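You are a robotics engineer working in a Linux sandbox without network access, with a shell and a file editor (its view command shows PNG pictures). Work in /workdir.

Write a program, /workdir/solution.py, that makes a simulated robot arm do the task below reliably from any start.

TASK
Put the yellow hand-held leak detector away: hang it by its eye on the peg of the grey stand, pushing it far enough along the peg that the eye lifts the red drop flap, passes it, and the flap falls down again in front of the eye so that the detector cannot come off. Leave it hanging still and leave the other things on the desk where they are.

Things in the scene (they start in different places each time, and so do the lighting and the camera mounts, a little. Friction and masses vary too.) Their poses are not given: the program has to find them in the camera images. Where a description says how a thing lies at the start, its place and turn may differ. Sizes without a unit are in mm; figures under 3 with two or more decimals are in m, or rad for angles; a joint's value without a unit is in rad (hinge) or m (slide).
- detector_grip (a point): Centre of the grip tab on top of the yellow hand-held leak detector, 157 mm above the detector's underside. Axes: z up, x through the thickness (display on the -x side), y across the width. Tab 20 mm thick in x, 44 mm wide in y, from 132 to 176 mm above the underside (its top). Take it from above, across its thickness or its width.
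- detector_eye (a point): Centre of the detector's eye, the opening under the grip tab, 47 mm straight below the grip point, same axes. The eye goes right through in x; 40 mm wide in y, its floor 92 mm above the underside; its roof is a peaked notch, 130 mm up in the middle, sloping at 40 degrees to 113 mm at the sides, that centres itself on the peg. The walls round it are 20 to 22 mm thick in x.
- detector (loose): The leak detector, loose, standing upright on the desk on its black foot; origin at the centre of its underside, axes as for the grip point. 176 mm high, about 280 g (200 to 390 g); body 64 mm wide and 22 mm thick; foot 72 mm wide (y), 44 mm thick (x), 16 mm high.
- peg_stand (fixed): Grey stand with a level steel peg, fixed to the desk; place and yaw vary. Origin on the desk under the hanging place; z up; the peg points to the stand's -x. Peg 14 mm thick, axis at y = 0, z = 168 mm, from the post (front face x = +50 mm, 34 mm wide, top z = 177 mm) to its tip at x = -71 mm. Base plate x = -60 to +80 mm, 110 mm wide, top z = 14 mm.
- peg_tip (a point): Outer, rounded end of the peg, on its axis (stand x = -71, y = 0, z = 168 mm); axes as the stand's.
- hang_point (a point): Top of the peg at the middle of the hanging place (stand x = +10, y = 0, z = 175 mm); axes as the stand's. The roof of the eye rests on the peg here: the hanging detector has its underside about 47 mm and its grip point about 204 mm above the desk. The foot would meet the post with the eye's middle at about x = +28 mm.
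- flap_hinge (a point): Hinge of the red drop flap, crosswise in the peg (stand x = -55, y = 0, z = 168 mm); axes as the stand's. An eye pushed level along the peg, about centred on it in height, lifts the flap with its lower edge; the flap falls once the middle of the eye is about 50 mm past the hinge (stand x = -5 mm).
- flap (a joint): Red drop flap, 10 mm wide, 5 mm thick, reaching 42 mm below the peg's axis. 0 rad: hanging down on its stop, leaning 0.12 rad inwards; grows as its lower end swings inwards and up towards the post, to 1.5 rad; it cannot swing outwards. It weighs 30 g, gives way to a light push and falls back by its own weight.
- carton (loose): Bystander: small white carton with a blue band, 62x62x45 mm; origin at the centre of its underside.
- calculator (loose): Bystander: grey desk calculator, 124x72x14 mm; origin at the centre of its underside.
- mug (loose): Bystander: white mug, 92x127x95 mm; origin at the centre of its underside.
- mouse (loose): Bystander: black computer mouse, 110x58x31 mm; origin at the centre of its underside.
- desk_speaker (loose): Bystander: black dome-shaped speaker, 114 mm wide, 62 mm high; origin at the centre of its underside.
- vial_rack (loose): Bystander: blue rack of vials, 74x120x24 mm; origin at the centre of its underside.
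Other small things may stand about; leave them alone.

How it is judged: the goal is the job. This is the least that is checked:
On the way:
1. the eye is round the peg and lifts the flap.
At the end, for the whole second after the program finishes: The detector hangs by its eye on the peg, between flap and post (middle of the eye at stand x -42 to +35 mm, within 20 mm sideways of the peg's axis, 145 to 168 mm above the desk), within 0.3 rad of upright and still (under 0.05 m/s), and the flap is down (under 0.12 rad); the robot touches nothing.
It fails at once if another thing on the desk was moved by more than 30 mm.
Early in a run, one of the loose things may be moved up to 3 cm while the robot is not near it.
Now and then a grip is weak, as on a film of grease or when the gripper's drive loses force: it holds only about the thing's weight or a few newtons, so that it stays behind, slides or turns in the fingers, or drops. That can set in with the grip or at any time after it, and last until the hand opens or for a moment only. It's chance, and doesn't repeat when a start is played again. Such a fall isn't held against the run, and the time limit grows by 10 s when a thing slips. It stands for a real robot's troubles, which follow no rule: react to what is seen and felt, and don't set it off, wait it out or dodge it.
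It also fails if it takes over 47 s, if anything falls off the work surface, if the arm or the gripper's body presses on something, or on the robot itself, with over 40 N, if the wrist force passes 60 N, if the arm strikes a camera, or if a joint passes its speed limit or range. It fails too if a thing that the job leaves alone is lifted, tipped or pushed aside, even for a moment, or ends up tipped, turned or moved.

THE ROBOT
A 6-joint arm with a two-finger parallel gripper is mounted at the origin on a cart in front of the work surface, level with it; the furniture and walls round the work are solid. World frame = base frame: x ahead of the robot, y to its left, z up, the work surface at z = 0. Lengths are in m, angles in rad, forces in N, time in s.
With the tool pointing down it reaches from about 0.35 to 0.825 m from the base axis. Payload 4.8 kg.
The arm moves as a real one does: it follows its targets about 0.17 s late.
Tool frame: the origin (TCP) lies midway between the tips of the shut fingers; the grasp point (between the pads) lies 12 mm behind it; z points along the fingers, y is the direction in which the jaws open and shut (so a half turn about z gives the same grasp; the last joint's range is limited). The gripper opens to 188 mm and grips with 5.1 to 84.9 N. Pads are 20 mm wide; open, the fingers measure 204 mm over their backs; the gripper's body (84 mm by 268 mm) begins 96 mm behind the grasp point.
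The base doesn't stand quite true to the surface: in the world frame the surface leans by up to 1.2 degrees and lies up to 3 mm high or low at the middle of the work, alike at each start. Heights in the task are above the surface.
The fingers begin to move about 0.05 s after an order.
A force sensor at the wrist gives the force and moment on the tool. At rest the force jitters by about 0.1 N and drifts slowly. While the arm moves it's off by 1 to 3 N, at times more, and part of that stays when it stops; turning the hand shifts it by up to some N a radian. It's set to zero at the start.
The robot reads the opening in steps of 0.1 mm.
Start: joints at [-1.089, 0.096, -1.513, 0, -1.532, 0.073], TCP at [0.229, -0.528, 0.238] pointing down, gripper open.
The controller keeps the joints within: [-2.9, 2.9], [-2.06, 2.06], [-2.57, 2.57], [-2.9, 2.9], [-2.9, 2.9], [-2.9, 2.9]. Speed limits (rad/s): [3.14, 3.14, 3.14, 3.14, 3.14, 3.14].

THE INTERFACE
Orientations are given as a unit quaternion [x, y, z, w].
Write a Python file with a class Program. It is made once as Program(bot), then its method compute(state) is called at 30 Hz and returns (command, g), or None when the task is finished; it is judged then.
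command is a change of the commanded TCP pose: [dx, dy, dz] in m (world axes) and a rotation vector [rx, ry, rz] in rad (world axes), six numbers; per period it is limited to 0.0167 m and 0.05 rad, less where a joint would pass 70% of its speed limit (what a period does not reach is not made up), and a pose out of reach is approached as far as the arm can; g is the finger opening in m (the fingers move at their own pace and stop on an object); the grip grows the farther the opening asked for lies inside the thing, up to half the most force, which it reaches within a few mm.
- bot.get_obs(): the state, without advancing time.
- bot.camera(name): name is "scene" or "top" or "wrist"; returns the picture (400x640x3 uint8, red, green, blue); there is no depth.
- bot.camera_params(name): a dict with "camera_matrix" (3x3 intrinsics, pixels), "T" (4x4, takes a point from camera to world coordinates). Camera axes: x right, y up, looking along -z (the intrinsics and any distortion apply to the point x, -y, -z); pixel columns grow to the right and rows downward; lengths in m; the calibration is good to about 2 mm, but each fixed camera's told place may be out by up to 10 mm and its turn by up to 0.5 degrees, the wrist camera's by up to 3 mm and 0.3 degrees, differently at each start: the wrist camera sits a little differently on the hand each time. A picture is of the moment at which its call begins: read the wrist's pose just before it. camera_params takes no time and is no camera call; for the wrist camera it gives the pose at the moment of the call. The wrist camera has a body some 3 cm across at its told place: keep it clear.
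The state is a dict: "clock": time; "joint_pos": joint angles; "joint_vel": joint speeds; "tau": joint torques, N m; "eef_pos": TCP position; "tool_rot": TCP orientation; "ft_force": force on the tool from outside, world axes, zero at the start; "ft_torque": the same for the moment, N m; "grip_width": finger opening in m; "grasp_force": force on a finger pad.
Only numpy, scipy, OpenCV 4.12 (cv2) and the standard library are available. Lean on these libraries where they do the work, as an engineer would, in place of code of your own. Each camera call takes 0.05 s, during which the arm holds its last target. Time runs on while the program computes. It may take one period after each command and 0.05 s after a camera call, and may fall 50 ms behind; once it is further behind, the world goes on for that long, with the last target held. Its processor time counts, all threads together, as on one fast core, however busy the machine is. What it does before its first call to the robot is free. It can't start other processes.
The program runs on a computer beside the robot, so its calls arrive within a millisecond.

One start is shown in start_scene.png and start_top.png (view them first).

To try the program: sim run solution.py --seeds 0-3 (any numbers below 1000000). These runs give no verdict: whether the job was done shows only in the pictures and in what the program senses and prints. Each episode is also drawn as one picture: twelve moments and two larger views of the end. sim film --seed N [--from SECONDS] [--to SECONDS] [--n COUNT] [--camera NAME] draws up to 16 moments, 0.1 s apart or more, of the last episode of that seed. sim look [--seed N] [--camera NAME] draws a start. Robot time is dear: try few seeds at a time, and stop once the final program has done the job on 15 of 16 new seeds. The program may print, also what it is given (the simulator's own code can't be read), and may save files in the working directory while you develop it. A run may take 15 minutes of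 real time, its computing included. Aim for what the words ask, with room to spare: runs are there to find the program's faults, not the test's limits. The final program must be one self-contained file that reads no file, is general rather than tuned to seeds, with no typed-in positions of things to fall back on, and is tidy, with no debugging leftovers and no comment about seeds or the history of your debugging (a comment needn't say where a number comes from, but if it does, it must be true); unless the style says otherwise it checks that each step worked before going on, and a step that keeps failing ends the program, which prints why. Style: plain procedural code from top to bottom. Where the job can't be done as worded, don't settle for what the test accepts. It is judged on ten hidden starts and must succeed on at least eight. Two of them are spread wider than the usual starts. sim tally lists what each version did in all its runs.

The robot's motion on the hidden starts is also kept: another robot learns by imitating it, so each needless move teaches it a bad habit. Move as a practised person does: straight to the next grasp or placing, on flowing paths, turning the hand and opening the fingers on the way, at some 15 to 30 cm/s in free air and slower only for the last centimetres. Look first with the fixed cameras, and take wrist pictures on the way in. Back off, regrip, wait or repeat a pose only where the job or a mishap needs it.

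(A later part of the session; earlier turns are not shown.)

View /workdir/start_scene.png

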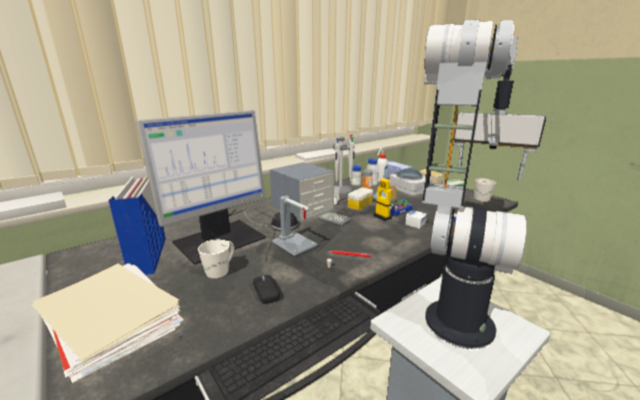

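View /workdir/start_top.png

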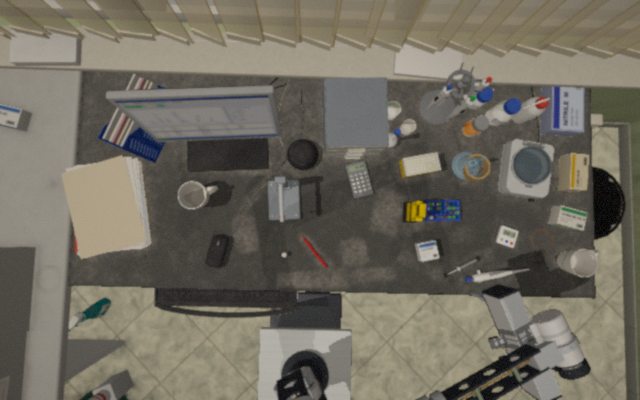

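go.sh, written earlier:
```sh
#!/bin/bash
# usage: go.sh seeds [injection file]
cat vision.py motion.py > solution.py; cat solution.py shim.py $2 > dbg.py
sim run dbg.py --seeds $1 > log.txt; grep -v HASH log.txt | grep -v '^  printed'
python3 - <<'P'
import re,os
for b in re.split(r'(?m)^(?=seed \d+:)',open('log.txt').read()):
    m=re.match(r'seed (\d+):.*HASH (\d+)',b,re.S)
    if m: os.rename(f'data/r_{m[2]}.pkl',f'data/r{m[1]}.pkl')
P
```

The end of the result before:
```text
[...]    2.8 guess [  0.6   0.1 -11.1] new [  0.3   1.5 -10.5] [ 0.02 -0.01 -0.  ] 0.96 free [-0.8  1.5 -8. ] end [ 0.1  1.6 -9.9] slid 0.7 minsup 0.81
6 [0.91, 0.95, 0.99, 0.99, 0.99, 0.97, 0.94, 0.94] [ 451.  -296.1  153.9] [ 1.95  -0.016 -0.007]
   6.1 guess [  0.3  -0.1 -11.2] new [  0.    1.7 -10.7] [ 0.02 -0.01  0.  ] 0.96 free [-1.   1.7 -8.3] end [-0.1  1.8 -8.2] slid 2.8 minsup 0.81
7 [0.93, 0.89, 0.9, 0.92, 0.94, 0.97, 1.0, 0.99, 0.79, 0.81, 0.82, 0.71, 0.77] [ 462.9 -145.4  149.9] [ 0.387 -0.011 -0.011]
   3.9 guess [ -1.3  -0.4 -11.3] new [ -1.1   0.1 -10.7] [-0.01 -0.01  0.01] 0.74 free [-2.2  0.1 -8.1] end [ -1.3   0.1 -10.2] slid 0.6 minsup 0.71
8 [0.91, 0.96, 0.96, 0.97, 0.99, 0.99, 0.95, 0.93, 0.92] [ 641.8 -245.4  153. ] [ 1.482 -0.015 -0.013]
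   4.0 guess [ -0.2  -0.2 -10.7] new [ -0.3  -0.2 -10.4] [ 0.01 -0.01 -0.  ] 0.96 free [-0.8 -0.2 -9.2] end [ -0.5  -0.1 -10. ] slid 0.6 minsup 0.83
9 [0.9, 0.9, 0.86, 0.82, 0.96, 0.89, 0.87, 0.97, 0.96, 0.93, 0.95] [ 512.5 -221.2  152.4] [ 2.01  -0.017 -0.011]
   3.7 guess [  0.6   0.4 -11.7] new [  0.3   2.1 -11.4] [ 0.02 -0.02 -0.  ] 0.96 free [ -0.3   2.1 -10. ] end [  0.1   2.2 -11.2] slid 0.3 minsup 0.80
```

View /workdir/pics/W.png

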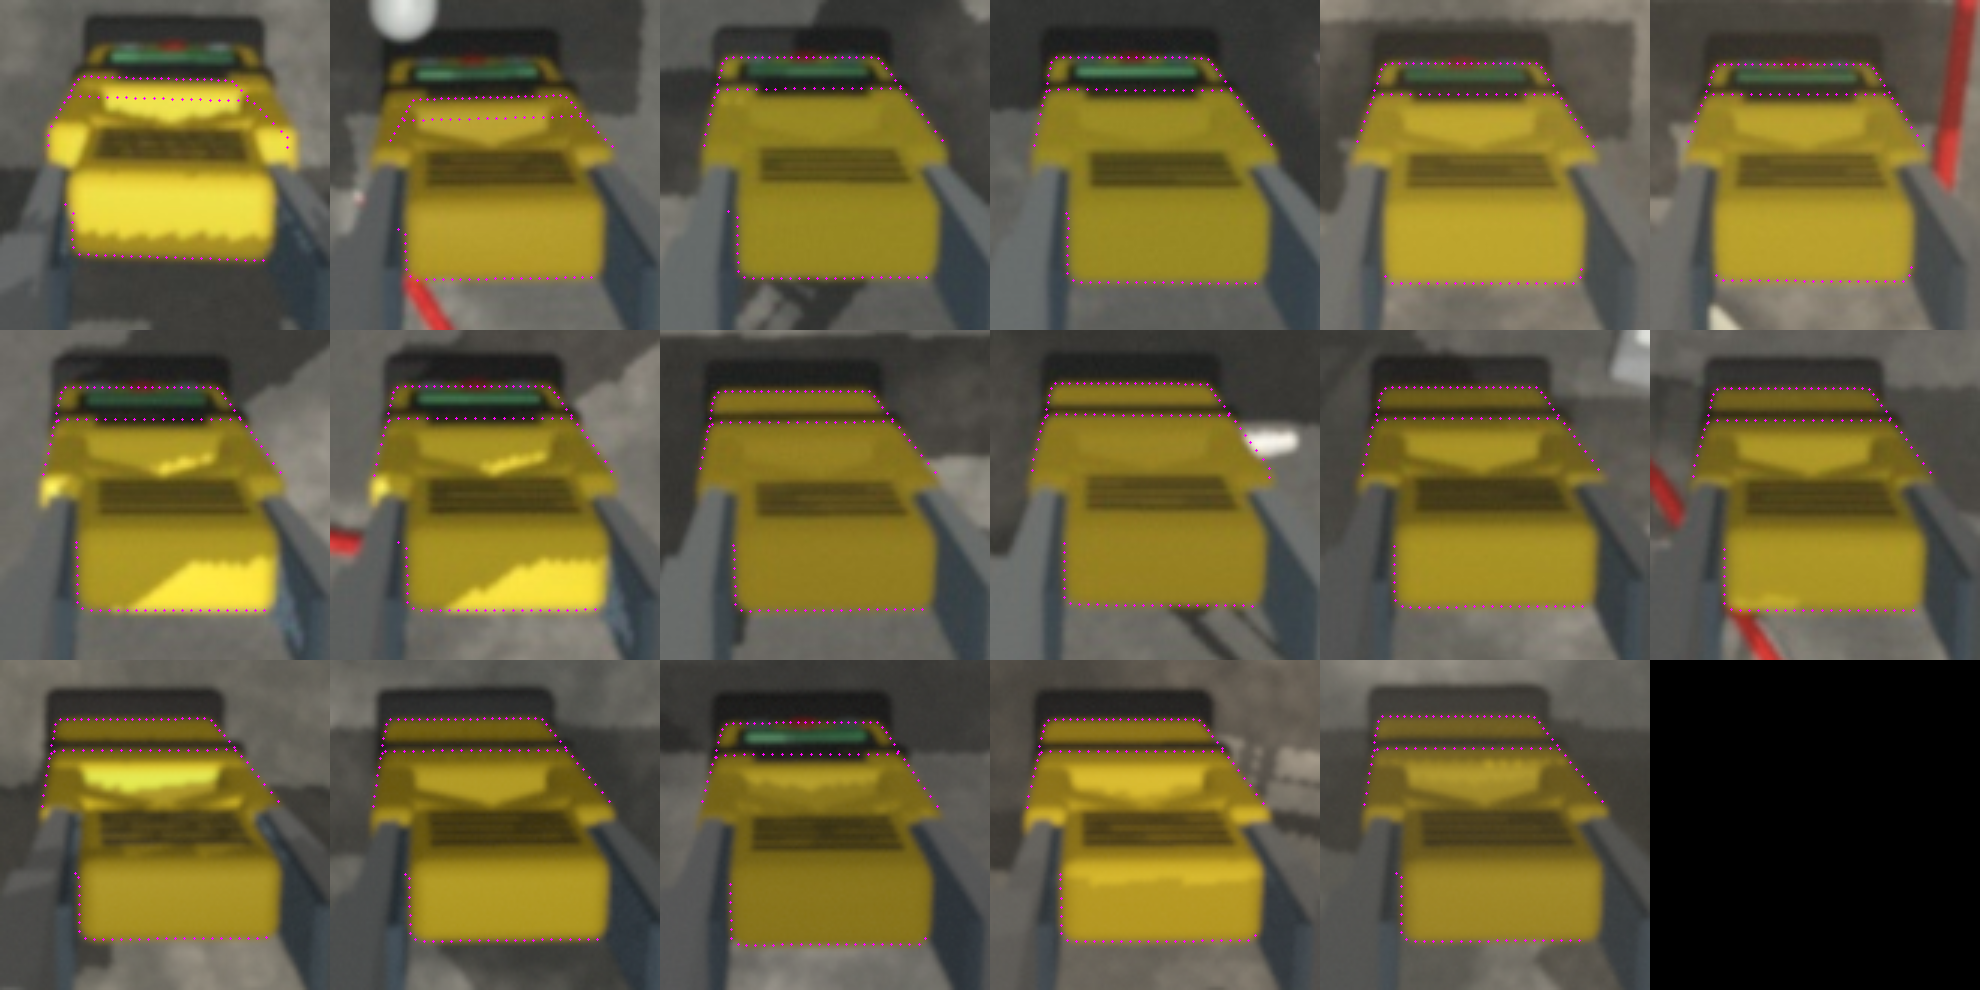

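```bash
cd /workdir; python3 - <<'E'
s=open('/workdir/vision.py').read()
def rep(a,b):
    global s
    assert s.count(a)==1,(s.count(a),a); s=s.replace(a,b)
rep('''    picture = cv2.morphologyEx(yellowness(view.image), cv2.MORPH_CLOSE, np.ones((gap, gap), np.uint8))
    return fit_outline(view, picture.astype(np.float32), 30, DETECTOR, prior, search)
''','''    colour = cv2.subtract(view.image[..., 1], view.image[..., 2])   # high on the body and on its green display
    picture = cv2.morphologyEx(colour, cv2.MORPH_CLOSE, np.ones((gap, gap), np.uint8)).astype(np.float32)
    return fit_outline(view, picture, 26, DETECTOR, prior, search, ceiling=50)
''')
rep("gap=9):","gap=11):")
rep("parts, prior, search, covers=()):","parts, prior, search, covers=(), ceiling=255):")
rep('''    Returns the estimate and the share''','''    The coarse search takes all values over `ceiling` as alike, so that shading does not pass for an edge.
    Returns the estimate and the share''')
rep('''        drop = sample(picture, pixels + shifts - side) - sample(picture, pixels + shifts + side)
        pose = nudge(pose, steps[np.argmax(np.clip(drop, -0.3 * contrast, 2 * contrast).sum(1))])
''','''        inner, outer = (np.minimum(sample(picture, pixels + shifts + s), ceiling) for s in (-side, side))
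        pose = nudge(pose, steps[np.argmax(np.clip(inner - outer, -0.3 * contrast, 2 * contrast).sum(1))])
''')
open('/workdir/vision_new.py','w').write(s)
E
cat vision_new.py motion.py > vn.py; sed -i 's/DETECTOR_LAYERS/DETECTOR/g' t3.py; python3 t3.py
```

View /workdir/pics/W.png

```text
101 [1.0, 0.99, 0.99, 0.89, 0.99, 0.95, 0.95, 0.93] [ 467.6 -194.6  152.5] [ 1.223 -0.015 -0.012]
   3.5 guess [  0.3  -2.7 -11.7] new [  4.4   1.1 -11.5] [-0.03  0.08 -0.02] 0.89 free [  7.1   1.4 -18.1] end [ 4.4  1.2 -8.3] slid 6.4 minsup 0.78
   11.2 guess [  0.1  -0.9 -11.7] new [  0.6   1.2 -11.2] [-0.   -0.01  0.01] 0.92 free [-2.3  1.1 -4.4] end [  0.5   1.3 -10.7] slid 0.7 minsup 0.80
0 [0.9, 0.89, 0.92, 0.96, 0.98, 0.92, 1.0, 0.99, 0.78, 0.94, 0.94, 0.99, 0.94, 0.95, 0.97] [ 497.4 -180.9  152.5] [ 0.409 -0.013 -0.001]
   4.3 guess [  1.4  -0.2 -11.4] new [  0.8   1.6 -11. ] [ 0.   -0.02  0.  ] 0.97 free [-0.3  1.7 -8.4] end [  0.7   1.7 -10.5] slid 0.6 minsup 0.97
   19.0 guess [  0.2   0.2 -11.6] new [ -0.3   1.6 -11.2] [ 0.01 -0.02 -0.01] 0.98 free [-1.3  1.6 -8.7] end [ -0.4   1.7 -10.2] slid 1.2 minsup 0.88
1 [0.93, 0.92, 0.91, 0.96, 0.97, 0.94, 0.94, 1.0, 0.77, 0.72, 0.73, 0.75, 0.84, 0.95] [ 452.3 -247.6  151.2] [ 0.685 -0.01  -0.01 ]
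   3.7 guess [ -0.1  -0.1 -11.3] new [ -0.6  -1.1 -10.8] [-0.01 -0.01  0.  ] 0.93 free [-1.7 -1.  -8.3] end [ -0.8  -1.1 -10.3] slid 0.9 minsup 0.83
   18.5 guess [ -0.2   0.7 -11.1] new [ -0.4  -1.  -10.4] [-0.02 -0.   -0.  ] 0.98 free [-2.  -0.9 -6.8] end [ -0.6  -1.2 -10.2] slid 0.7 minsup 0.84
2 [0.7, 0.75, 0.71, 0.82, 0.83, 0.87, 0.91, 0.96, 0.98, 0.98, 0.99] [ 509.1 -131.4  150.5] [ 2.461 -0.017 -0.017]
   3.9 guess [  0.2   0.2 -11.2] new [  0.1   1.3 -10.6] [ 0.01 -0.02 -0.01] 1.0 free [-1.5  1.3 -6.9] end [ -0.1   1.4 -10.3] slid 0.8 minsup 0.95
   17.0 guess [  0.6   2.2 -11.5] new [  0.4   1.5 -10.9] [-0.   -0.03 -0.  ] 0.94 free [-1.6  1.4 -6.4] end [ 0.2  1.5 -9.7] slid 1.3 minsup 0.84
3 [1.0, 0.99, 1.0, 1.0, 0.99, 0.99, 0.99] [ 505.9 -185.9  153.5] [ 1.548 -0.018 -0.008]
   3.6 guess [  0.2  -0.2 -11.2] new [  0.1   0.7 -10.8] [ 0.02 -0.01 -0.  ] 0.98 free [-1.2  0.7 -7.9] end [ -0.    0.6 -10.4] slid 0.6 minsup 0.90
   23.4 guess [  1.7   0.8 -11.6] new [  1.4   0.8 -11.1] [ 0.   -0.02 -0.02] 0.95 free [-0.4  0.8 -6.6] end [  1.3   0.9 -10.2] slid 1.1 minsup 0.88
4 [0.88, 0.93, 0.93, 0.88, 0.93, 0.83, 0.75, 0.96, 0.81, 0.99, 0.95, 0.95, 0.93, 0.95, 0.94] [ 580.9 -179.6  148. ] [ 0.471 -0.013 -0.005]
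   4.0 guess [  1.4  -0.9 -11. ] new [  0.9   0.9 -10.7] [ 0.   -0.01  0.01] 0.94 free [-0.1  0.9 -8.4] end [  0.8   1.  -10.7] slid 0.5 minsup 0.95
   8.3 guess [  0.3   0.4 -11.7] new [  0.2   1.  -11.2] [-0.   -0.01 -0.  ] 0.95 free [-1.2  0.9 -8. ] end [  0.    1.  -10.5] slid 0.8 minsup 0.88
5 [0.88, 1.0, 0.99, 0.94, 0.93, 0.92] [ 368.7 -324.9  149.2] [ 1.454 -0.015 -0.007]
   2.8 guess [  0.8   0.1 -11.4] new [  0.4   1.5 -10.8] [ 0.02 -0.01 -0.  ] 0.97 free [-1.2  1.5 -7.2] end [  0.2   1.6 -10.1] slid 0.7 minsup 0.86
6 [0.86, 0.95, 1.0, 0.99, 0.99, 0.95, 0.95, 0.94] [ 451.  -296.1  153.8] [ 1.948 -0.017 -0.006]
   6.1 guess [  0.3  -0.1 -11.2] new [ -0.    1.7 -10.7] [ 0.02 -0.01 -0.  ] 0.95 free [-1.2  1.7 -7.9] end [-0.2  1.8 -8.2] slid 2.8 minsup 0.89
7 [0.92, 0.96, 0.91, 0.92, 0.97, 0.98, 1.0, 0.97, 0.75, 0.99, 0.99, 0.94, 0.94] [ 463.1 -145.3  150.3] [ 0.384 -0.014 -0.008]
   3.9 guess [ -1.1  -0.4 -11.7] new [ -0.9   0.1 -11. ] [-0.01 -0.01  0.01] 0.98 free [-2.5  0.1 -7.4] end [ -1.1   0.1 -10.7] slid 0.7 minsup 0.84
8 [0.95, 0.99, 0.99, 0.99, 0.96, 0.94, 0.92] [ 641.8 -245.8  153.9] [ 1.478 -0.015 -0.009]
   4.0 guess [  0.2  -0.2 -11.5] new [ -0.   -0.1 -11. ] [ 0.01 -0.01 -0.  ] 0.98 free [-1.1 -0.1 -8.6] end [ -0.2  -0.1 -10.6] slid 0.7 minsup 0.91
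9 [0.89, 0.9, 0.92, 0.92, 0.97, 0.99, 0.99, 0.98, 0.95, 0.93, 0.97] [ 512.5 -221.2  152.3] [ 2.01  -0.017 -0.01 ]
   3.7 guess [  0.5   0.4 -11.6] new [  0.2   2.1 -11.3] [ 0.02 -0.02 -0.  ] 0.95 free [-0.5  2.2 -9.7] end [  0.1   2.2 -11.1] slid 0.4 minsup 0.83
```

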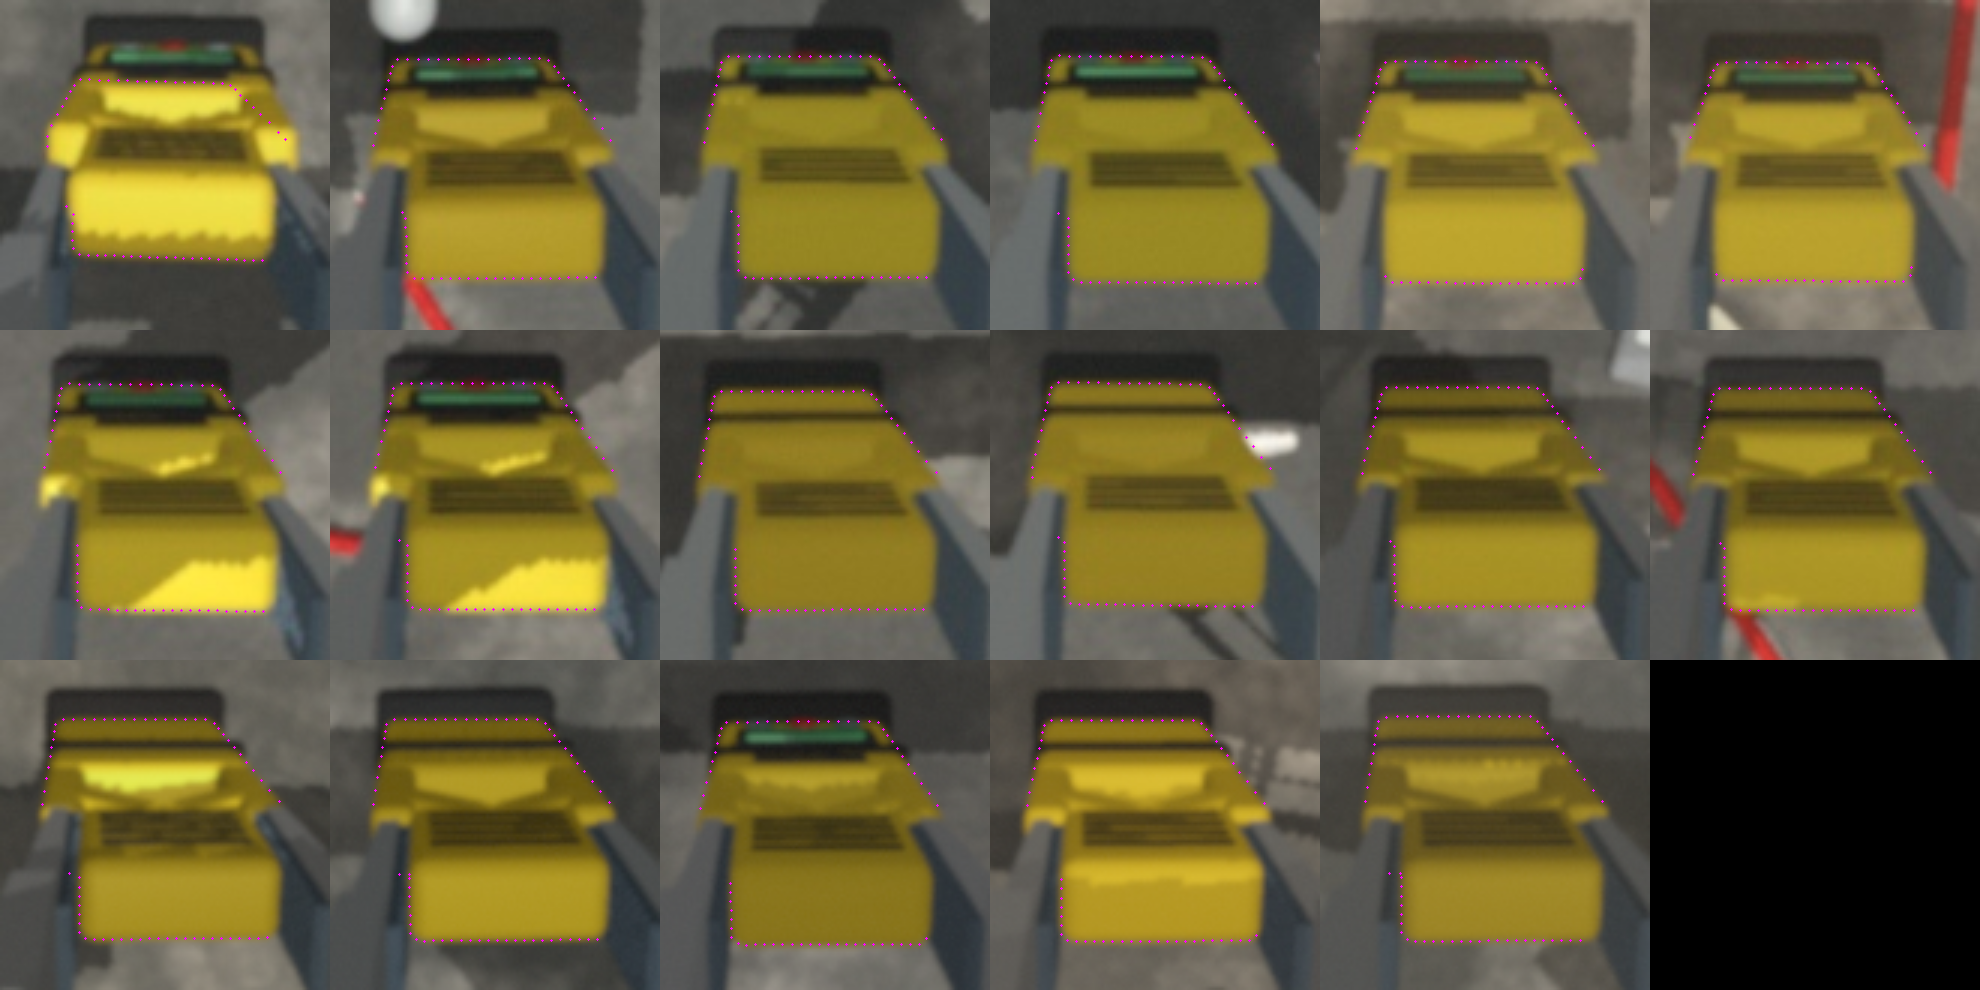

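```bash
cd /workdir; cat > t4.py <<'E'
from dev import *; import vn as V
P,F,L=loadr(101)
D=[(i,T,p,su) for i,k,T,p,su in F if k=='D' and su and P[i][0]=='wrist' and np.linalg.norm(p[:3,3])<.03]
I=[]
for i,T,p,su in (D[0],D[8],D[16]):
    v=V.View(*P[i][1])._replace(T=T)
    col=cv2.subtract(v.image[...,1],v.image[...,2])
    for gap in (11,17):
        pic=cv2.morphologyEx(col,cv2.MORPH_CLOSE,np.ones((gap,gap),np.uint8))
        I.append(cv2.cvtColor(cv2.resize(np.minimum(pic,80)[165:275,280:390]*3,None,fx=3,fy=3),cv2.COLOR_GRAY2RGB))
        for pitch in (.01,.02,.04):
          for x0 in (0,.004):
            g=V.make_pose([x0,0,-.0117],V.DOWN); c=np.diag(np.square([.005,.003,.0015,.04,.04,.05])); s=c.copy(); s[4,4]=pitch**2
            e,s1=V.fit_detector(v,V.Estimate(g,c),s,gap); print(i,gap,pitch,x0,(e.pose[:3,3]*1e3).round(1),R.from_matrix(V.DOWN@e.pose[:3,:3]).as_rotvec().round(2),round(s1,2))
sheet(I,6)
E
python3 t4.py
```

View /workdir/pics/W.png

```text
15 11 0.01 0 [  5.7   1.5 -11.4] [-0.08 -0.01  0.01] 0.95
15 11 0.01 0.004 [  5.7   1.5 -11.5] [-0.08 -0.01  0.01] 0.95
15 11 0.02 0 [  5.7   1.5 -11.4] [-0.08 -0.01  0.01] 0.94
15 11 0.02 0.004 [  5.7   1.5 -11.5] [-0.08 -0.01  0.01] 0.95
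15 11 0.04 0 [  5.7   1.5 -11.4] [-0.08 -0.01  0.01] 0.92
15 11 0.04 0.004 [  5.7   1.5 -11.5] [-0.08 -0.01  0.01] 0.94
15 17 0.01 0 [  5.7   1.5 -11.4] [-0.08 -0.01  0.  ] 0.94
15 17 0.01 0.004 [  5.7   1.5 -11.5] [-0.08 -0.01  0.01] 0.95
15 17 0.02 0 [  5.7   1.5 -11.4] [-0.08 -0.01  0.  ] 0.95
15 17 0.02 0.004 [  5.7   1.5 -11.5] [-0.08 -0.01  0.01] 0.95
15 17 0.04 0 [  5.7   1.5 -11.4] [-0.08 -0.01  0.01] 0.94
15 17 0.04 0.004 [  5.7   1.5 -11.5] [-0.08 -0.01  0.  ] 0.94
23 11 0.01 0 [  5.8   1.4 -11.4] [-0.08  0.    0.01] 0.95
23 11 0.01 0.004 [  5.9   1.4 -11.6] [-0.08  0.    0.01] 0.97
23 11 0.02 0 [  5.8   1.4 -11.4] [-0.08  0.    0.01] 0.94
23 11 0.02 0.004 [  5.9   1.4 -11.6] [-0.08  0.    0.01] 0.97
23 11 0.04 0 [  5.8   1.4 -11.5] [-0.08  0.    0.01] 0.97
23 11 0.04 0.004 [  5.9   1.4 -11.6] [-0.08  0.    0.01] 0.97
23 17 0.01 0 [  5.9   1.4 -11.4] [-0.08  0.    0.01] 0.97
23 17 0.01 0.004 [  5.9   1.4 -11.5] [-0.08  0.    0.  ] 0.97
23 17 0.02 0 [  5.9   1.4 -11.4] [-0.08  0.    0.01] 0.97
23 17 0.02 0.004 [  5.9   1.4 -11.5] [-0.08  0.    0.01] 0.97
23 17 0.04 0 [  5.9   1.4 -11.4] [-0.08  0.    0.01] 0.97
23 17 0.04 0.004 [  5.9   1.4 -11.5] [-0.08  0.    0.01] 0.97
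31 11 0.01 0 [  5.9   1.3 -11.5] [-0.08  0.    0.01] 0.92
31 11 0.01 0.004 [  6.    1.3 -11.6] [-0.08  0.    0.01] 0.92
31 11 0.02 0 [  5.9   1.3 -11.5] [-0.08  0.    0.01] 0.92
31 11 0.02 0.004 [  6.    1.3 -11.6] [-0.08  0.    0.01] 0.92
31 11 0.04 0 [  5.9   1.3 -11.5] [-0.08  0.    0.01] 0.92
31 11 0.04 0.004 [  6.    1.3 -11.6] [-0.08  0.    0.01] 0.92
31 17 0.01 0 [  5.9   1.3 -11.4] [-0.08  0.    0.02] 0.95
31 17 0.01 0.004 [  6.    1.3 -11.5] [-0.08  0.    0.02] 0.97
31 17 0.02 0 [  5.9   1.3 -11.4] [-0.08  0.    0.02] 0.97
31 17 0.02 0.004 [  6.    1.3 -11.5] [-0.08  0.    0.02] 0.97
31 17 0.04 0 [  5.9   1.3 -11.4] [-0.08  0.    0.02] 0.95
31 17 0.04 0.004 [  6.    1.3 -11.5] [-0.08  0.    0.02] 0.97
```

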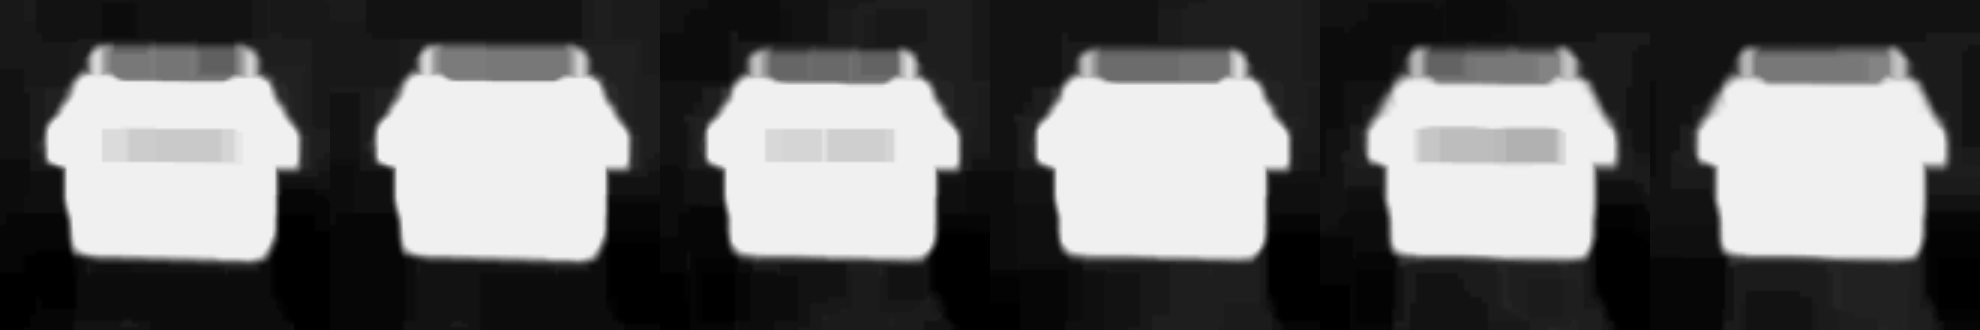

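```bash
cd /workdir; sed -i 's/ceiling=50/ceiling=42/' vision_new.py; cp vision_new.py vision.py; python3 - <<'E'
s=open('motion.py').read()
def rep(a,b):
    global s
    assert s.count(a)==1,(s.count(a),a); s=s.replace(a,b)
rep("    if not track_held(job, [guess], GRIPPED + spread(0.001, 1e-4, 0.02, 0.02)):","    guess[1, 3] = 0   # the jaws centre it\n    if not track_held(job, [guess], CLOSING):")
rep("GRIPPED = np.diag(np.square([0.0005, 0.0005, 0.006, 0.02, 0.05, 0.02]))   # play in the fingers between pictures\n",
"""# How far the detector may move in the tool frame: as the jaws close on it, and between two pictures.
CLOSING = np.diag(np.square([0.005, 0.002, 0.0015, 0.04, 0.03, 0.05]))
GRIPPED = np.diag(np.square([0.0005, 0.0005, 0.006, 0.02, 0.04, 0.02]))
""")
rep("speeds = [0.22] * (len","speeds = [0.18] * (len")
rep("if slid > 0.008 and","if slid > 0.007 and")
open('motion.py','w').write(s)
t=open('t3.py').read().replace("            v=V.View(*P[i][1])._replace(T=T)\n","            g[1,3]=0; v=V.View(*P[i][1])._replace(T=T)\n").replace("np.diag(np.square([.005,.003,.0015,.04,.04,.05]))","V.CLOSING")
open('t3.py','w').write(t)
E
cat vision.py motion.py > vn.py; cp vn.py solution.py; python3 t3.py | cut -c1-170; sed 's/import vision as V/import solution as V/; s/V.flap_patch(sc,S.pose).sum()/len(V.flap_pixels(sc,S.pose))/' t1.py > t1c.py; python3 t1c.py; awk 'length>120{print FNR}' solution.py
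```

```text
101 [1.0, 0.99, 0.99, 0.89, 0.99, 0.95, 0.95, 0.93] [ 467.6 -194.6  152.5] [ 1.224 -0.015 -0.012]
   3.5 guess [  0.3   0.  -11.7] new [  5.7   1.4 -11.4] [-0.08 -0.01  0.01] 0.95 free [ 4.8  1.4 -9.1] end [  5.6   1.2 -11.2] slid 5.0 minsup 0.77
   11.2 guess [  0.1   0.  -11.7] new [  0.7   1.2 -11.3] [-0.   -0.01  0.01] 0.94 free [-2.2  1.1 -4.6] end [  0.5   1.3 -10.8] slid 0.7 minsup 0.81
0 [0.9, 0.9, 0.92, 0.96, 0.98, 0.92, 1.0, 0.99, 0.78, 0.95, 0.94, 0.99, 0.94, 0.95, 0.97] [ 497.4 -180.9  152.5] [ 0.41  -0.013 -0.001]
   4.3 guess [  1.4   0.  -11.4] new [  0.8   1.6 -11. ] [ 0.   -0.02  0.  ] 0.97 free [-0.3  1.7 -8.4] end [  0.7   1.7 -10.5] slid 0.6 minsup 0.97
   19.0 guess [  0.2   0.  -11.6] new [ -0.3   1.6 -11.1] [ 0.01 -0.02 -0.01] 0.98 free [-1.4  1.6 -8.6] end [ -0.4   1.7 -10.2] slid 1.2 minsup 0.88
1 [0.93, 0.92, 0.91, 0.96, 0.96, 0.95, 0.94, 1.0, 0.77, 0.73, 0.73, 0.69, 0.82, 0.95] [ 452.3 -247.6  151.2] [ 0.686 -0.009 -0.01 ]
   3.7 guess [ -0.1   0.  -11.3] new [ -0.6  -1.  -10.9] [-0.01 -0.01  0.  ] 0.93 free [-1.8 -1.  -8.3] end [ -0.8  -1.1 -10.3] slid 0.9 minsup 0.83
   18.5 guess [ -0.2   0.  -11.1] new [ -0.4  -1.  -10.4] [-0.02 -0.   -0.  ] 0.98 free [-1.9 -0.9 -6.8] end [ -0.6  -1.2 -10.1] slid 0.7 minsup 0.84
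2 [0.72, 0.77, 0.71, 0.8, 0.83, 0.87, 0.89, 0.96, 0.98, 0.98, 0.99] [ 509.1 -131.4  150.6] [ 2.461 -0.017 -0.016]
   3.9 guess [  0.2   0.  -11.2] new [  0.1   1.3 -10.6] [ 0.01 -0.02 -0.01] 1.0 free [-1.5  1.3 -7. ] end [ -0.1   1.4 -10.3] slid 0.8 minsup 0.95
   17.0 guess [  0.6   0.  -11.5] new [  0.4   1.4 -10.8] [-0.   -0.03 -0.  ] 0.94 free [-1.5  1.4 -6.4] end [ 0.2  1.5 -9.7] slid 1.3 minsup 0.86
3 [1.0, 0.99, 1.0, 1.0, 0.99, 0.99, 0.99] [ 505.9 -185.9  153.5] [ 1.548 -0.018 -0.008]
   3.6 guess [  0.2   0.  -11.2] new [  0.1   0.6 -10.8] [ 0.02 -0.01 -0.  ] 1.0 free [-1.1  0.6 -7.9] end [ -0.    0.6 -10.4] slid 0.6 minsup 0.90
   23.4 guess [  1.7   0.  -11.6] new [  1.4   0.8 -11.1] [ 0.   -0.02 -0.01] 0.95 free [-0.4  0.8 -6.8] end [  1.3   0.9 -10.2] slid 1.1 minsup 0.89
4 [0.88, 0.93, 0.95, 0.89, 0.91, 0.84, 0.75, 0.96, 0.81, 0.99, 0.94, 0.94, 0.93, 0.95, 0.94] [ 580.9 -179.6  148. ] [ 0.471 -0.013 -0.005]
   4.0 guess [  1.4   0.  -10.9] new [  0.9   0.9 -10.7] [ 0.   -0.01  0.01] 0.94 free [-0.1  0.9 -8.4] end [  0.8   1.  -10.7] slid 0.5 minsup 0.95
   8.3 guess [  0.3   0.  -11.7] new [  0.2   0.9 -11.2] [-0.   -0.01 -0.  ] 0.95 free [-1.1  0.9 -8. ] end [  0.1   1.  -10.6] slid 0.7 minsup 0.88
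5 [0.88, 0.99, 0.99, 0.94, 0.93, 0.92] [ 368.7 -324.9  149.2] [ 1.454 -0.015 -0.007]
   2.8 guess [  0.8   0.  -11.4] new [  0.4   1.5 -10.8] [ 0.02 -0.01 -0.  ] 0.97 free [-1.2  1.5 -7.2] end [  0.2   1.6 -10.1] slid 0.7 minsup 0.86
6 [0.86, 0.95, 1.0, 0.99, 0.99, 0.95, 0.95, 0.94] [ 451.  -296.1  153.8] [ 1.948 -0.016 -0.006]
   6.1 guess [  0.3   0.  -11.2] new [ -0.    1.6 -10.7] [ 0.02 -0.01 -0.  ] 0.95 free [-1.2  1.7 -7.9] end [-0.2  1.8 -8.2] slid 2.8 minsup 0.89
7 [0.92, 0.96, 0.91, 0.92, 0.96, 0.99, 1.0, 1.0, 0.77, 1.0, 0.99, 0.94, 0.94] [ 463.1 -145.3  150.3] [ 0.384 -0.014 -0.008]
   3.9 guess [ -1.1   0.  -11.7] new [ -0.9   0.1 -11. ] [-0.01 -0.01  0.01] 0.98 free [-2.5  0.1 -7.3] end [ -1.1   0.1 -10.7] slid 0.7 minsup 0.84
8 [0.95, 0.99, 0.99, 0.99, 0.96, 0.94, 0.92] [ 641.9 -245.8  153.9] [ 1.478 -0.015 -0.009]
   4.0 guess [  0.2   0.  -11.5] new [ -0.   -0.1 -11. ] [ 0.01 -0.01 -0.  ] 0.98 free [-1.1 -0.1 -8.6] end [ -0.2  -0.1 -10.7] slid 0.7 minsup 0.91
9 [0.87, 0.9, 0.92, 0.92, 0.97, 0.99, 0.99, 0.98, 0.97, 0.93, 0.97] [ 512.5 -221.2  152.3] [ 2.01  -0.017 -0.01 ]
   3.7 guess [  0.5   0.  -11.6] new [  0.2   2.1 -11.3] [ 0.02 -0.02 -0.  ] 0.95 free [-0.4  2.2 -9.7] end [  0.1   2.2 -11.1] slid 0.4 minsup 0.83
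0 [ 0.4999 -0.1638  0.157 ] 0.35 [ 0.6077  0.0219 -0.    ] -0.25 22 [0.94] 0.049 0.178
1 [ 0.4251 -0.2264  0.157 ] 0.62 [ 0.536   0.1125 -0.    ] 0.41 36 [0.82] 0.011 0.107
2 [ 0.5056 -0.142   0.157 ] 2.48 [ 0.6006  0.0315 -0.    ] -0.19 23 [0.88] 0.010 0.106
3 [ 0.4865 -0.188   0.157 ] 1.48 [ 0.536   0.0346 -0.    ] 0.15 27 [0.73] 0.010 0.106
4 [ 0.5546 -0.1673  0.157 ] 0.45 [ 0.6276  0.0109 -0.    ] -0.2 18 [0.83] 0.011 0.107
5 [ 0.3691 -0.321   0.157 ] 1.44 [ 0.545   0.1336 -0.    ] -0.06 36 [0.74] 0.011 0.106
6 [ 0.4546 -0.303   0.157 ] 2.09 [ 0.6026  0.0588 -0.    ] 0.02 25 [0.69] 0.011 0.108
7 [ 0.4806 -0.1405  0.157 ] 0.33 [ 0.5689  0.2613 -0.    ] -0.1 36 [0.88] 0.010 0.107
8 [ 0.627 -0.258  0.157] 1.29 [ 0.5756  0.1991 -0.    ] 0.31 32 [0.78] 0.011 0.107
9 [ 0.5067 -0.2249  0.157 ] 1.99 [ 0.6048  0.0292 -0.    ] 0.29 19 [0.71] 0.011 0.110
10 [ 0.5352 -0.3541  0.157 ] 1.55 [ 0.573   0.0272 -0.    ] -0.15 24 [0.91] 0.011 0.109
11 [ 0.4866 -0.1399  0.157 ] 1.57 [ 0.5397  0.2041 -0.    ] -0.24 45 [0.94] 0.011 0.111
```

```bash
cd /workdir; sim run solution.py --seeds 200-215 | tee final.txt | grep -v 'printed\|drawn'; python3 - <<'E'
import cv2,glob,numpy as np,re
I=[]
for s,f in re.findall(r'seed (\d+) drawn, picture: (\S+)',open('final.txt').read()):
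    im=cv2.imread(f); a=cv2.resize(im[675:1005,0:600],None,fx=.55,fy=.55,interpolation=cv2.INTER_AREA); b=cv2.resize(im[520:610,995:1075],(150,a.shape[0]),interpolation=cv2.INTER_CUBIC)
    t=np.hstack([a,b]); cv2.putText(t,s,(70,25),0,.8,(0,255,0),2); I.append(t)
cv2.imwrite('pics/W.png',np.vstack([np.hstack(I[i:i+4]) for i in range(0,16,4)]))
E
```

View /workdir/pics/W.png

```text
seed 200: ran (11.09 s, 0.09 s of it while the program computed)
  peaks (forces smoothed over 0.04 s; joint_speed as a share of its limit): {'wrist_N': 5.42, 'joint_speed': 0.41}
    Done: the detector hangs behind the flap.
seed 201: ran (12.18 s, 0.08 s of it while the program computed)
  peaks (forces smoothed over 0.04 s; joint_speed as a share of its limit): {'wrist_N': 7.07, 'joint_speed': 0.23}
    Done: the detector hangs behind the flap.
seed 202: ran (12.2 s, 0.1 s of it while the program computed)
  peaks (forces smoothed over 0.04 s; joint_speed as a share of its limit): {'wrist_N': 5.59, 'joint_speed': 0.3}
    Done: the detector hangs behind the flap.
seed 203: ran (11.41 s, 0.09 s of it while the program computed)
  peaks (forces smoothed over 0.04 s; joint_speed as a share of its limit): {'wrist_N': 6.95, 'joint_speed': 0.38}
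    Done: the detector hangs behind the flap.
seed 204: ran (11.22 s, 0.08 s of it while the program computed)
  peaks (forces smoothed over 0.04 s; joint_speed as a share of its limit): {'wrist_N': 7.25, 'joint_speed': 0.47}
    Done: the detector hangs behind the flap.
seed 205: ran (10.05 s, 0.08 s of it while the program computed)
  peaks (forces smoothed over 0.04 s; joint_speed as a share of its limit): {'wrist_N': 6.27, 'joint_speed': 0.23}
    Done: the detector hangs behind the flap.
seed 206: ran (14.75 s, 0.08 s of it while the program computed)
  peaks (forces smoothed over 0.04 s; joint_speed as a share of its limit): {'wrist_N': 8.04, 'joint_speed': 0.19}
    At 5.9 s: the detector slid in the fingers.
    Done: the detector hangs behind the flap.
seed 207: ran (10.45 s, 0.08 s of it while the program computed)
  peaks (forces smoothed over 0.04 s; joint_speed as a share of its limit): {'wrist_N': 6.9, 'joint_speed': 0.41}
    Done: the detector hangs behind the flap.
seed 208: ran (11.25 s, 0.08 s of it while the program computed)
  peaks (forces smoothed over 0.04 s; joint_speed as a share of its limit): {'wrist_N': 5.48, 'joint_speed': 0.16}
    Done: the detector hangs behind the flap.
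seed 209: ran (11.88 s, 0.08 s of it while the program computed)
  peaks (forces smoothed over 0.04 s; joint_speed as a share of its limit): {'wrist_N': 5.37, 'joint_speed': 0.43}
    Done: the detector hangs behind the flap.
seed 210: ran (11.49 s, 0.07 s of it while the program computed)
  peaks (forces smoothed over 0.04 s; joint_speed as a share of its limit): {'wrist_N': 6.92, 'joint_speed': 0.33}
    Done: the detector hangs behind the flap.
seed 211: ran (11.23 s, 0.08 s of it while the program computed)
  peaks (forces smoothed over 0.04 s; joint_speed as a share of its limit): {'wrist_N': 5.92, 'joint_speed': 0.22}
    Done: the detector hangs behind the flap.
seed 212: ran (13.36 s, 0.09 s of it while the program computed)
  peaks (forces smoothed over 0.04 s; joint_speed as a share of its limit): {'wrist_N': 5.94, 'joint_speed': 0.22}
    At 3.8 s: the fingers did not close on the detector.
    Done: the detector hangs behind the flap.
seed 213: ran (13.95 s, 0.08 s of it while the program computed)
  peaks (forces smoothed over 0.04 s; joint_speed as a share of its limit): {'wrist_N': 5.97, 'joint_speed': 0.36}
    At 8.7 s: the detector slid in the fingers.
    Done: the detector hangs behind the flap.
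seed 214: ran (11.42 s, 0.07 s of it while the program computed)
  peaks (forces smoothed over 0.04 s; joint_speed as a share of its limit): {'wrist_N': 6.47, 'joint_speed': 0.21}
    Done: the detector hangs behind the flap.
seed 215: ran (10.53 s, 0.08 s of it while the program computed)
  peaks (forces smoothed over 0.04 s; joint_speed as a share of its limit): {'wrist_N': 8.46, 'joint_speed': 0.49}
    Done: the detector hangs behind the flap.
16 run
```

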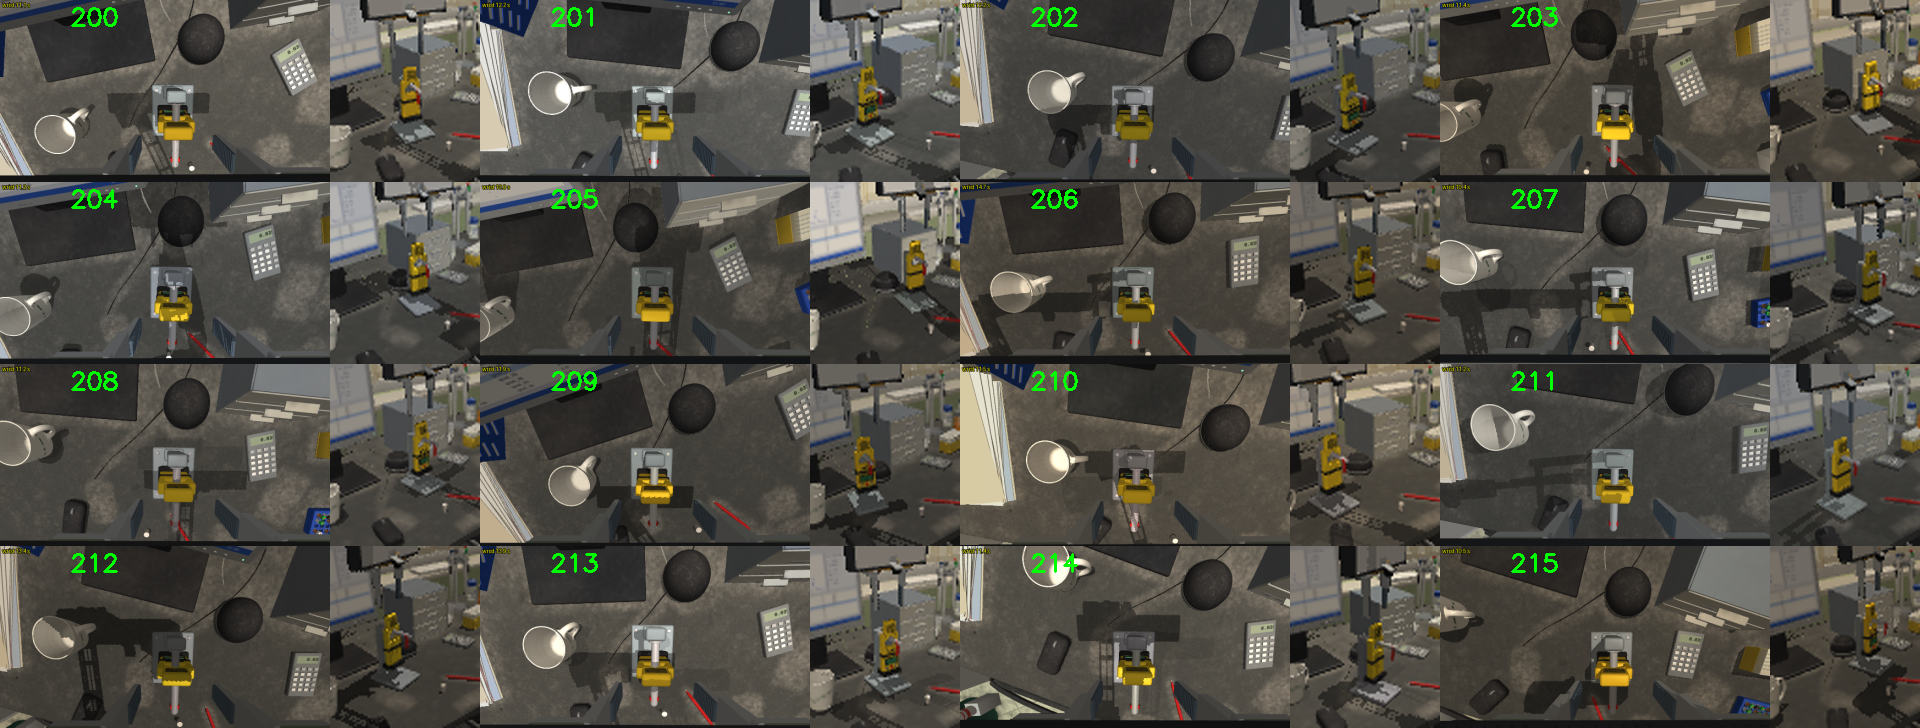

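```bash
cd /workdir; sim film --seed 206 --from 4.9 --to 8.2 --n 16 --camera wrist; sim film --seed 213 --from 7.6 --to 12.6 --n 16 --camera wrist; sim film --seed 212 --from 3.2 --to 4.3 --n 8 --camera wrist; sim tally | tail -25
```

View /workdir/pics/part_11_206.png

View /workdir/pics/part_12_213.png

View /workdir/pics/part_13_212.png

```text
picture: /workdir/pics/part_11_206.png
picture: /workdir/pics/part_12_213.png
picture: /workdir/pics/part_13_212.png
versions 1-5: 23 runs
version 6, dbg.py: 3 runs, on seeds 0,6,9; peak wrist force 7 N, highest fall 0 mm, largest shift of a thing to be left alone 0 mm
version 7, dbg.py: 5 runs, on seeds 0-4; peak wrist force 6 N, highest fall 0 mm, largest shift of a thing to be left alone 0 mm
version 8, dbg.py: 5 runs, on seeds 0-4; peak wrist force 22 N, highest fall 44 mm, largest shift of a thing to be left alone 92 mm
version 9, dbg.py: 2 runs, on seeds 1,3; peak wrist force 8 N, highest fall 43 mm, largest shift of a thing to be left alone 45 mm
version 10, dbg.py: 1 runs, on seeds 3; peak wrist force 8 N, highest fall 49 mm, largest shift of a thing to be left alone 32 mm
version 11, dbg.py: 4 runs, on seeds 0,2-4; peak wrist force 22 N, highest fall 40 mm, largest shift of a thing to be left alone 0 mm
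version 12, dbg.py: 1 runs, on seeds 3; peak wrist force 7 N, highest fall 3 mm, largest shift of a thing to be left alone 0 mm
version 13, dbg.py: 1 runs, on seeds 3; peak wrist force 7 N, highest fall 22 mm, largest shift of a thing to be left alone 39 mm
version 14, dbg.py: 1 runs, on seeds 3; peak wrist force 7 N, highest fall 32 mm, largest shift of a thing to be left alone 35 mm
version 15, solution.py: 8 runs, on seeds 100-107; peak wrist force 19 N, highest fall 5 mm, largest shift of a thing to be left alone 0 mm
version 16, dbg.py: 1 runs, on seeds 101; peak wrist force 19 N, highest fall 5 mm, largest shift of a thing to be left alone 0 mm
version 17, solution.py as it stands: 16 runs, on seeds 200-215; peak wrist force 8 N, highest fall 0 mm, largest shift of a thing to be left alone 0 mm
```

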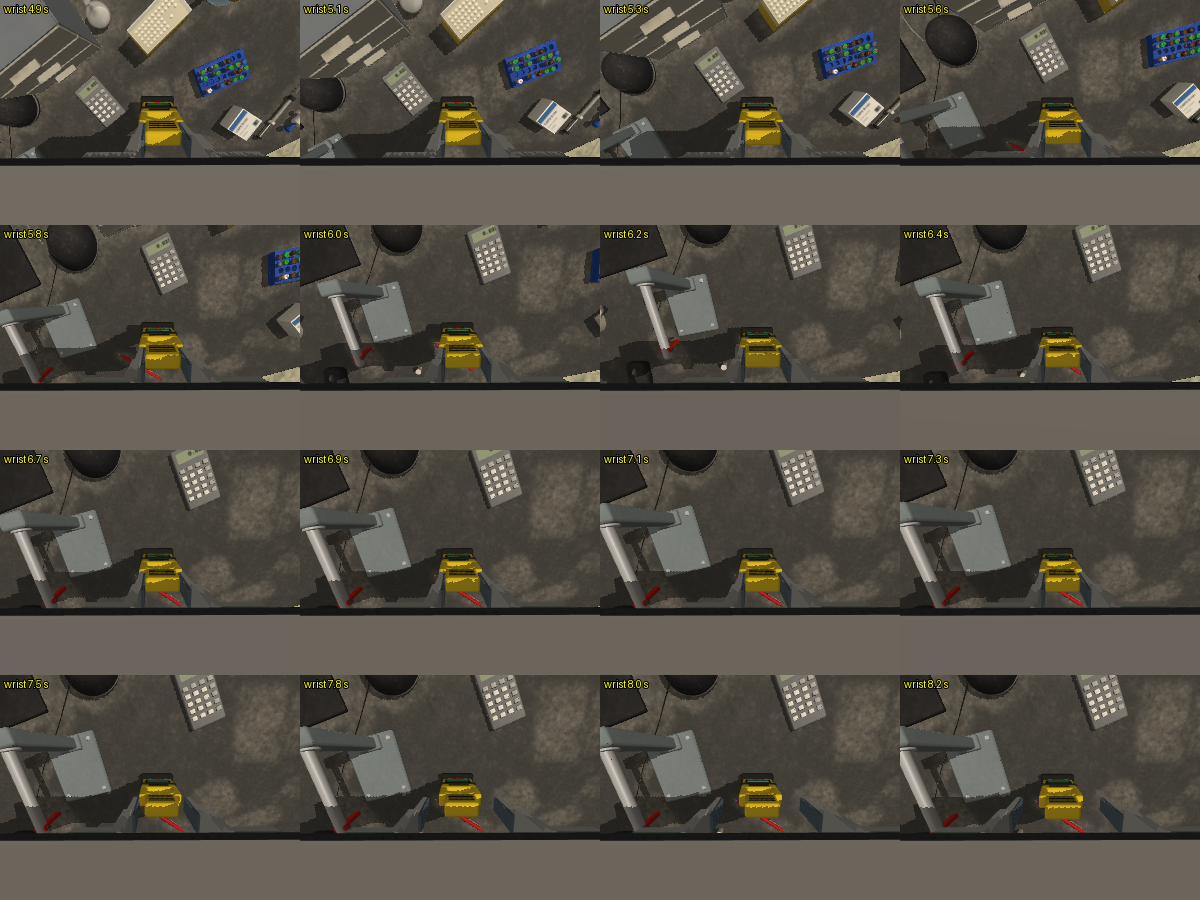

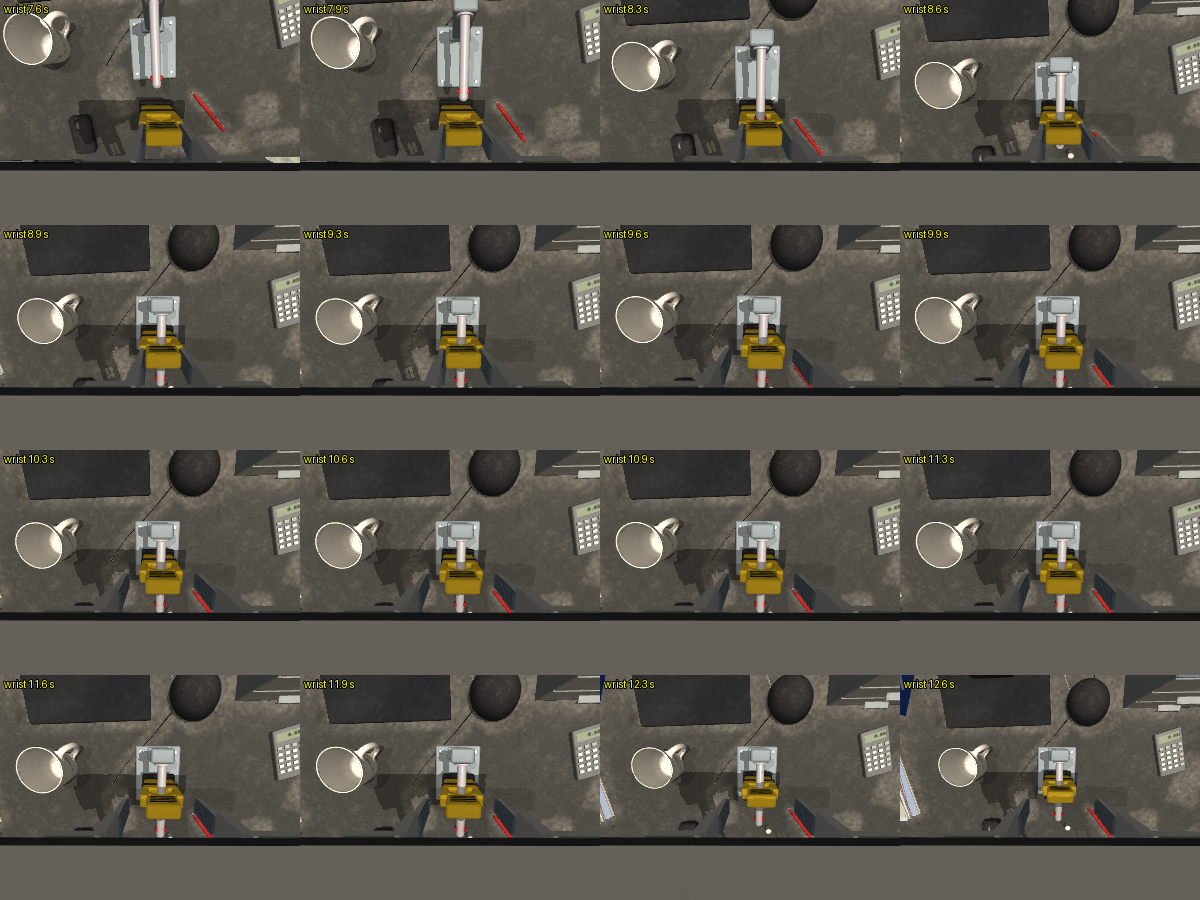

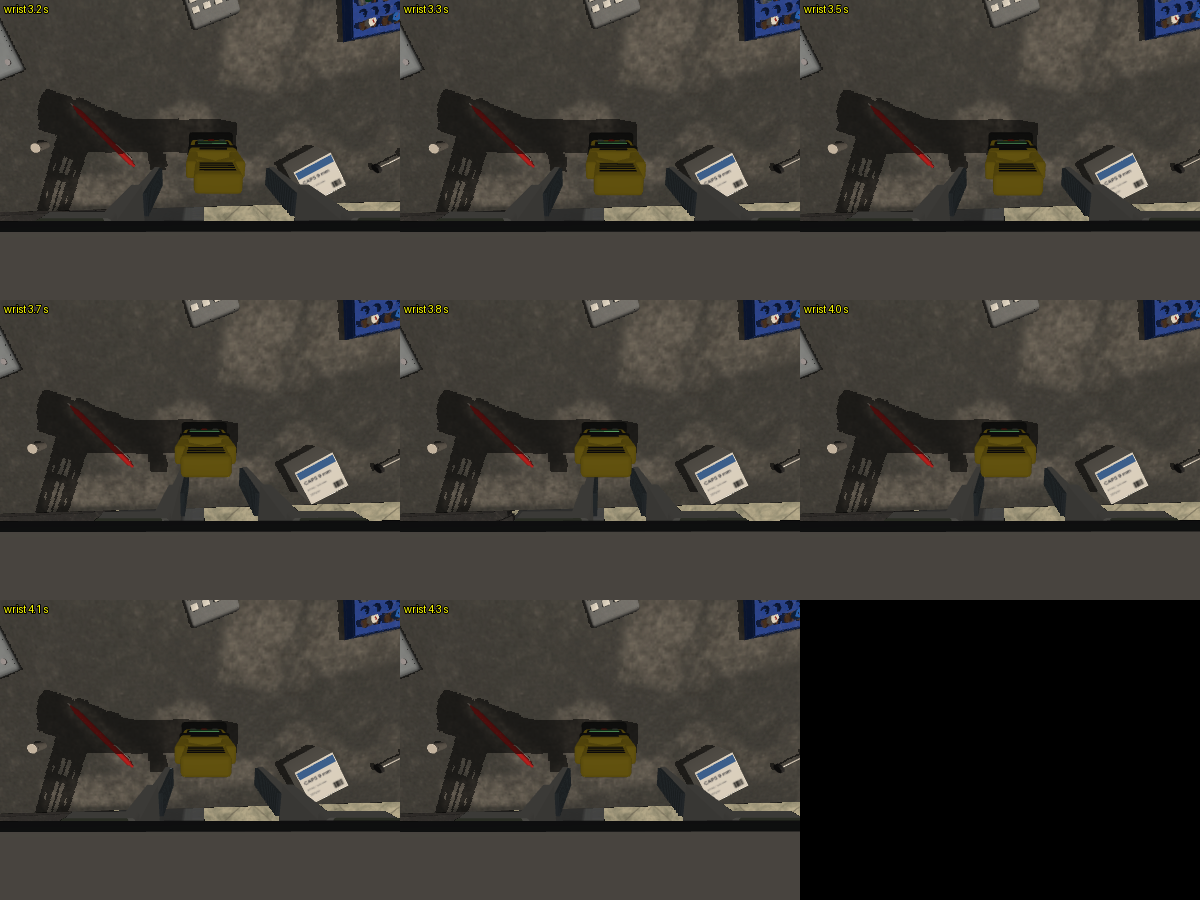

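```bash
cd /workdir; grep -n -i 'seed\|debug\|pickle\|open(' solution.py; mkdir -p dev && mv *.py go.sh *.txt data dev/ && mv dev/solution.py . ; rm -rf __pycache__; ls; sim tally | tail -1
```

```text
dev
pics
solution.py
start_scene.png
start_top.png
version 17, solution.py as it stands: 16 runs, on seeds 200-215; peak wrist force 8 N, highest fall 0 mm, largest shift of a thing to be left alone 0 mm
```

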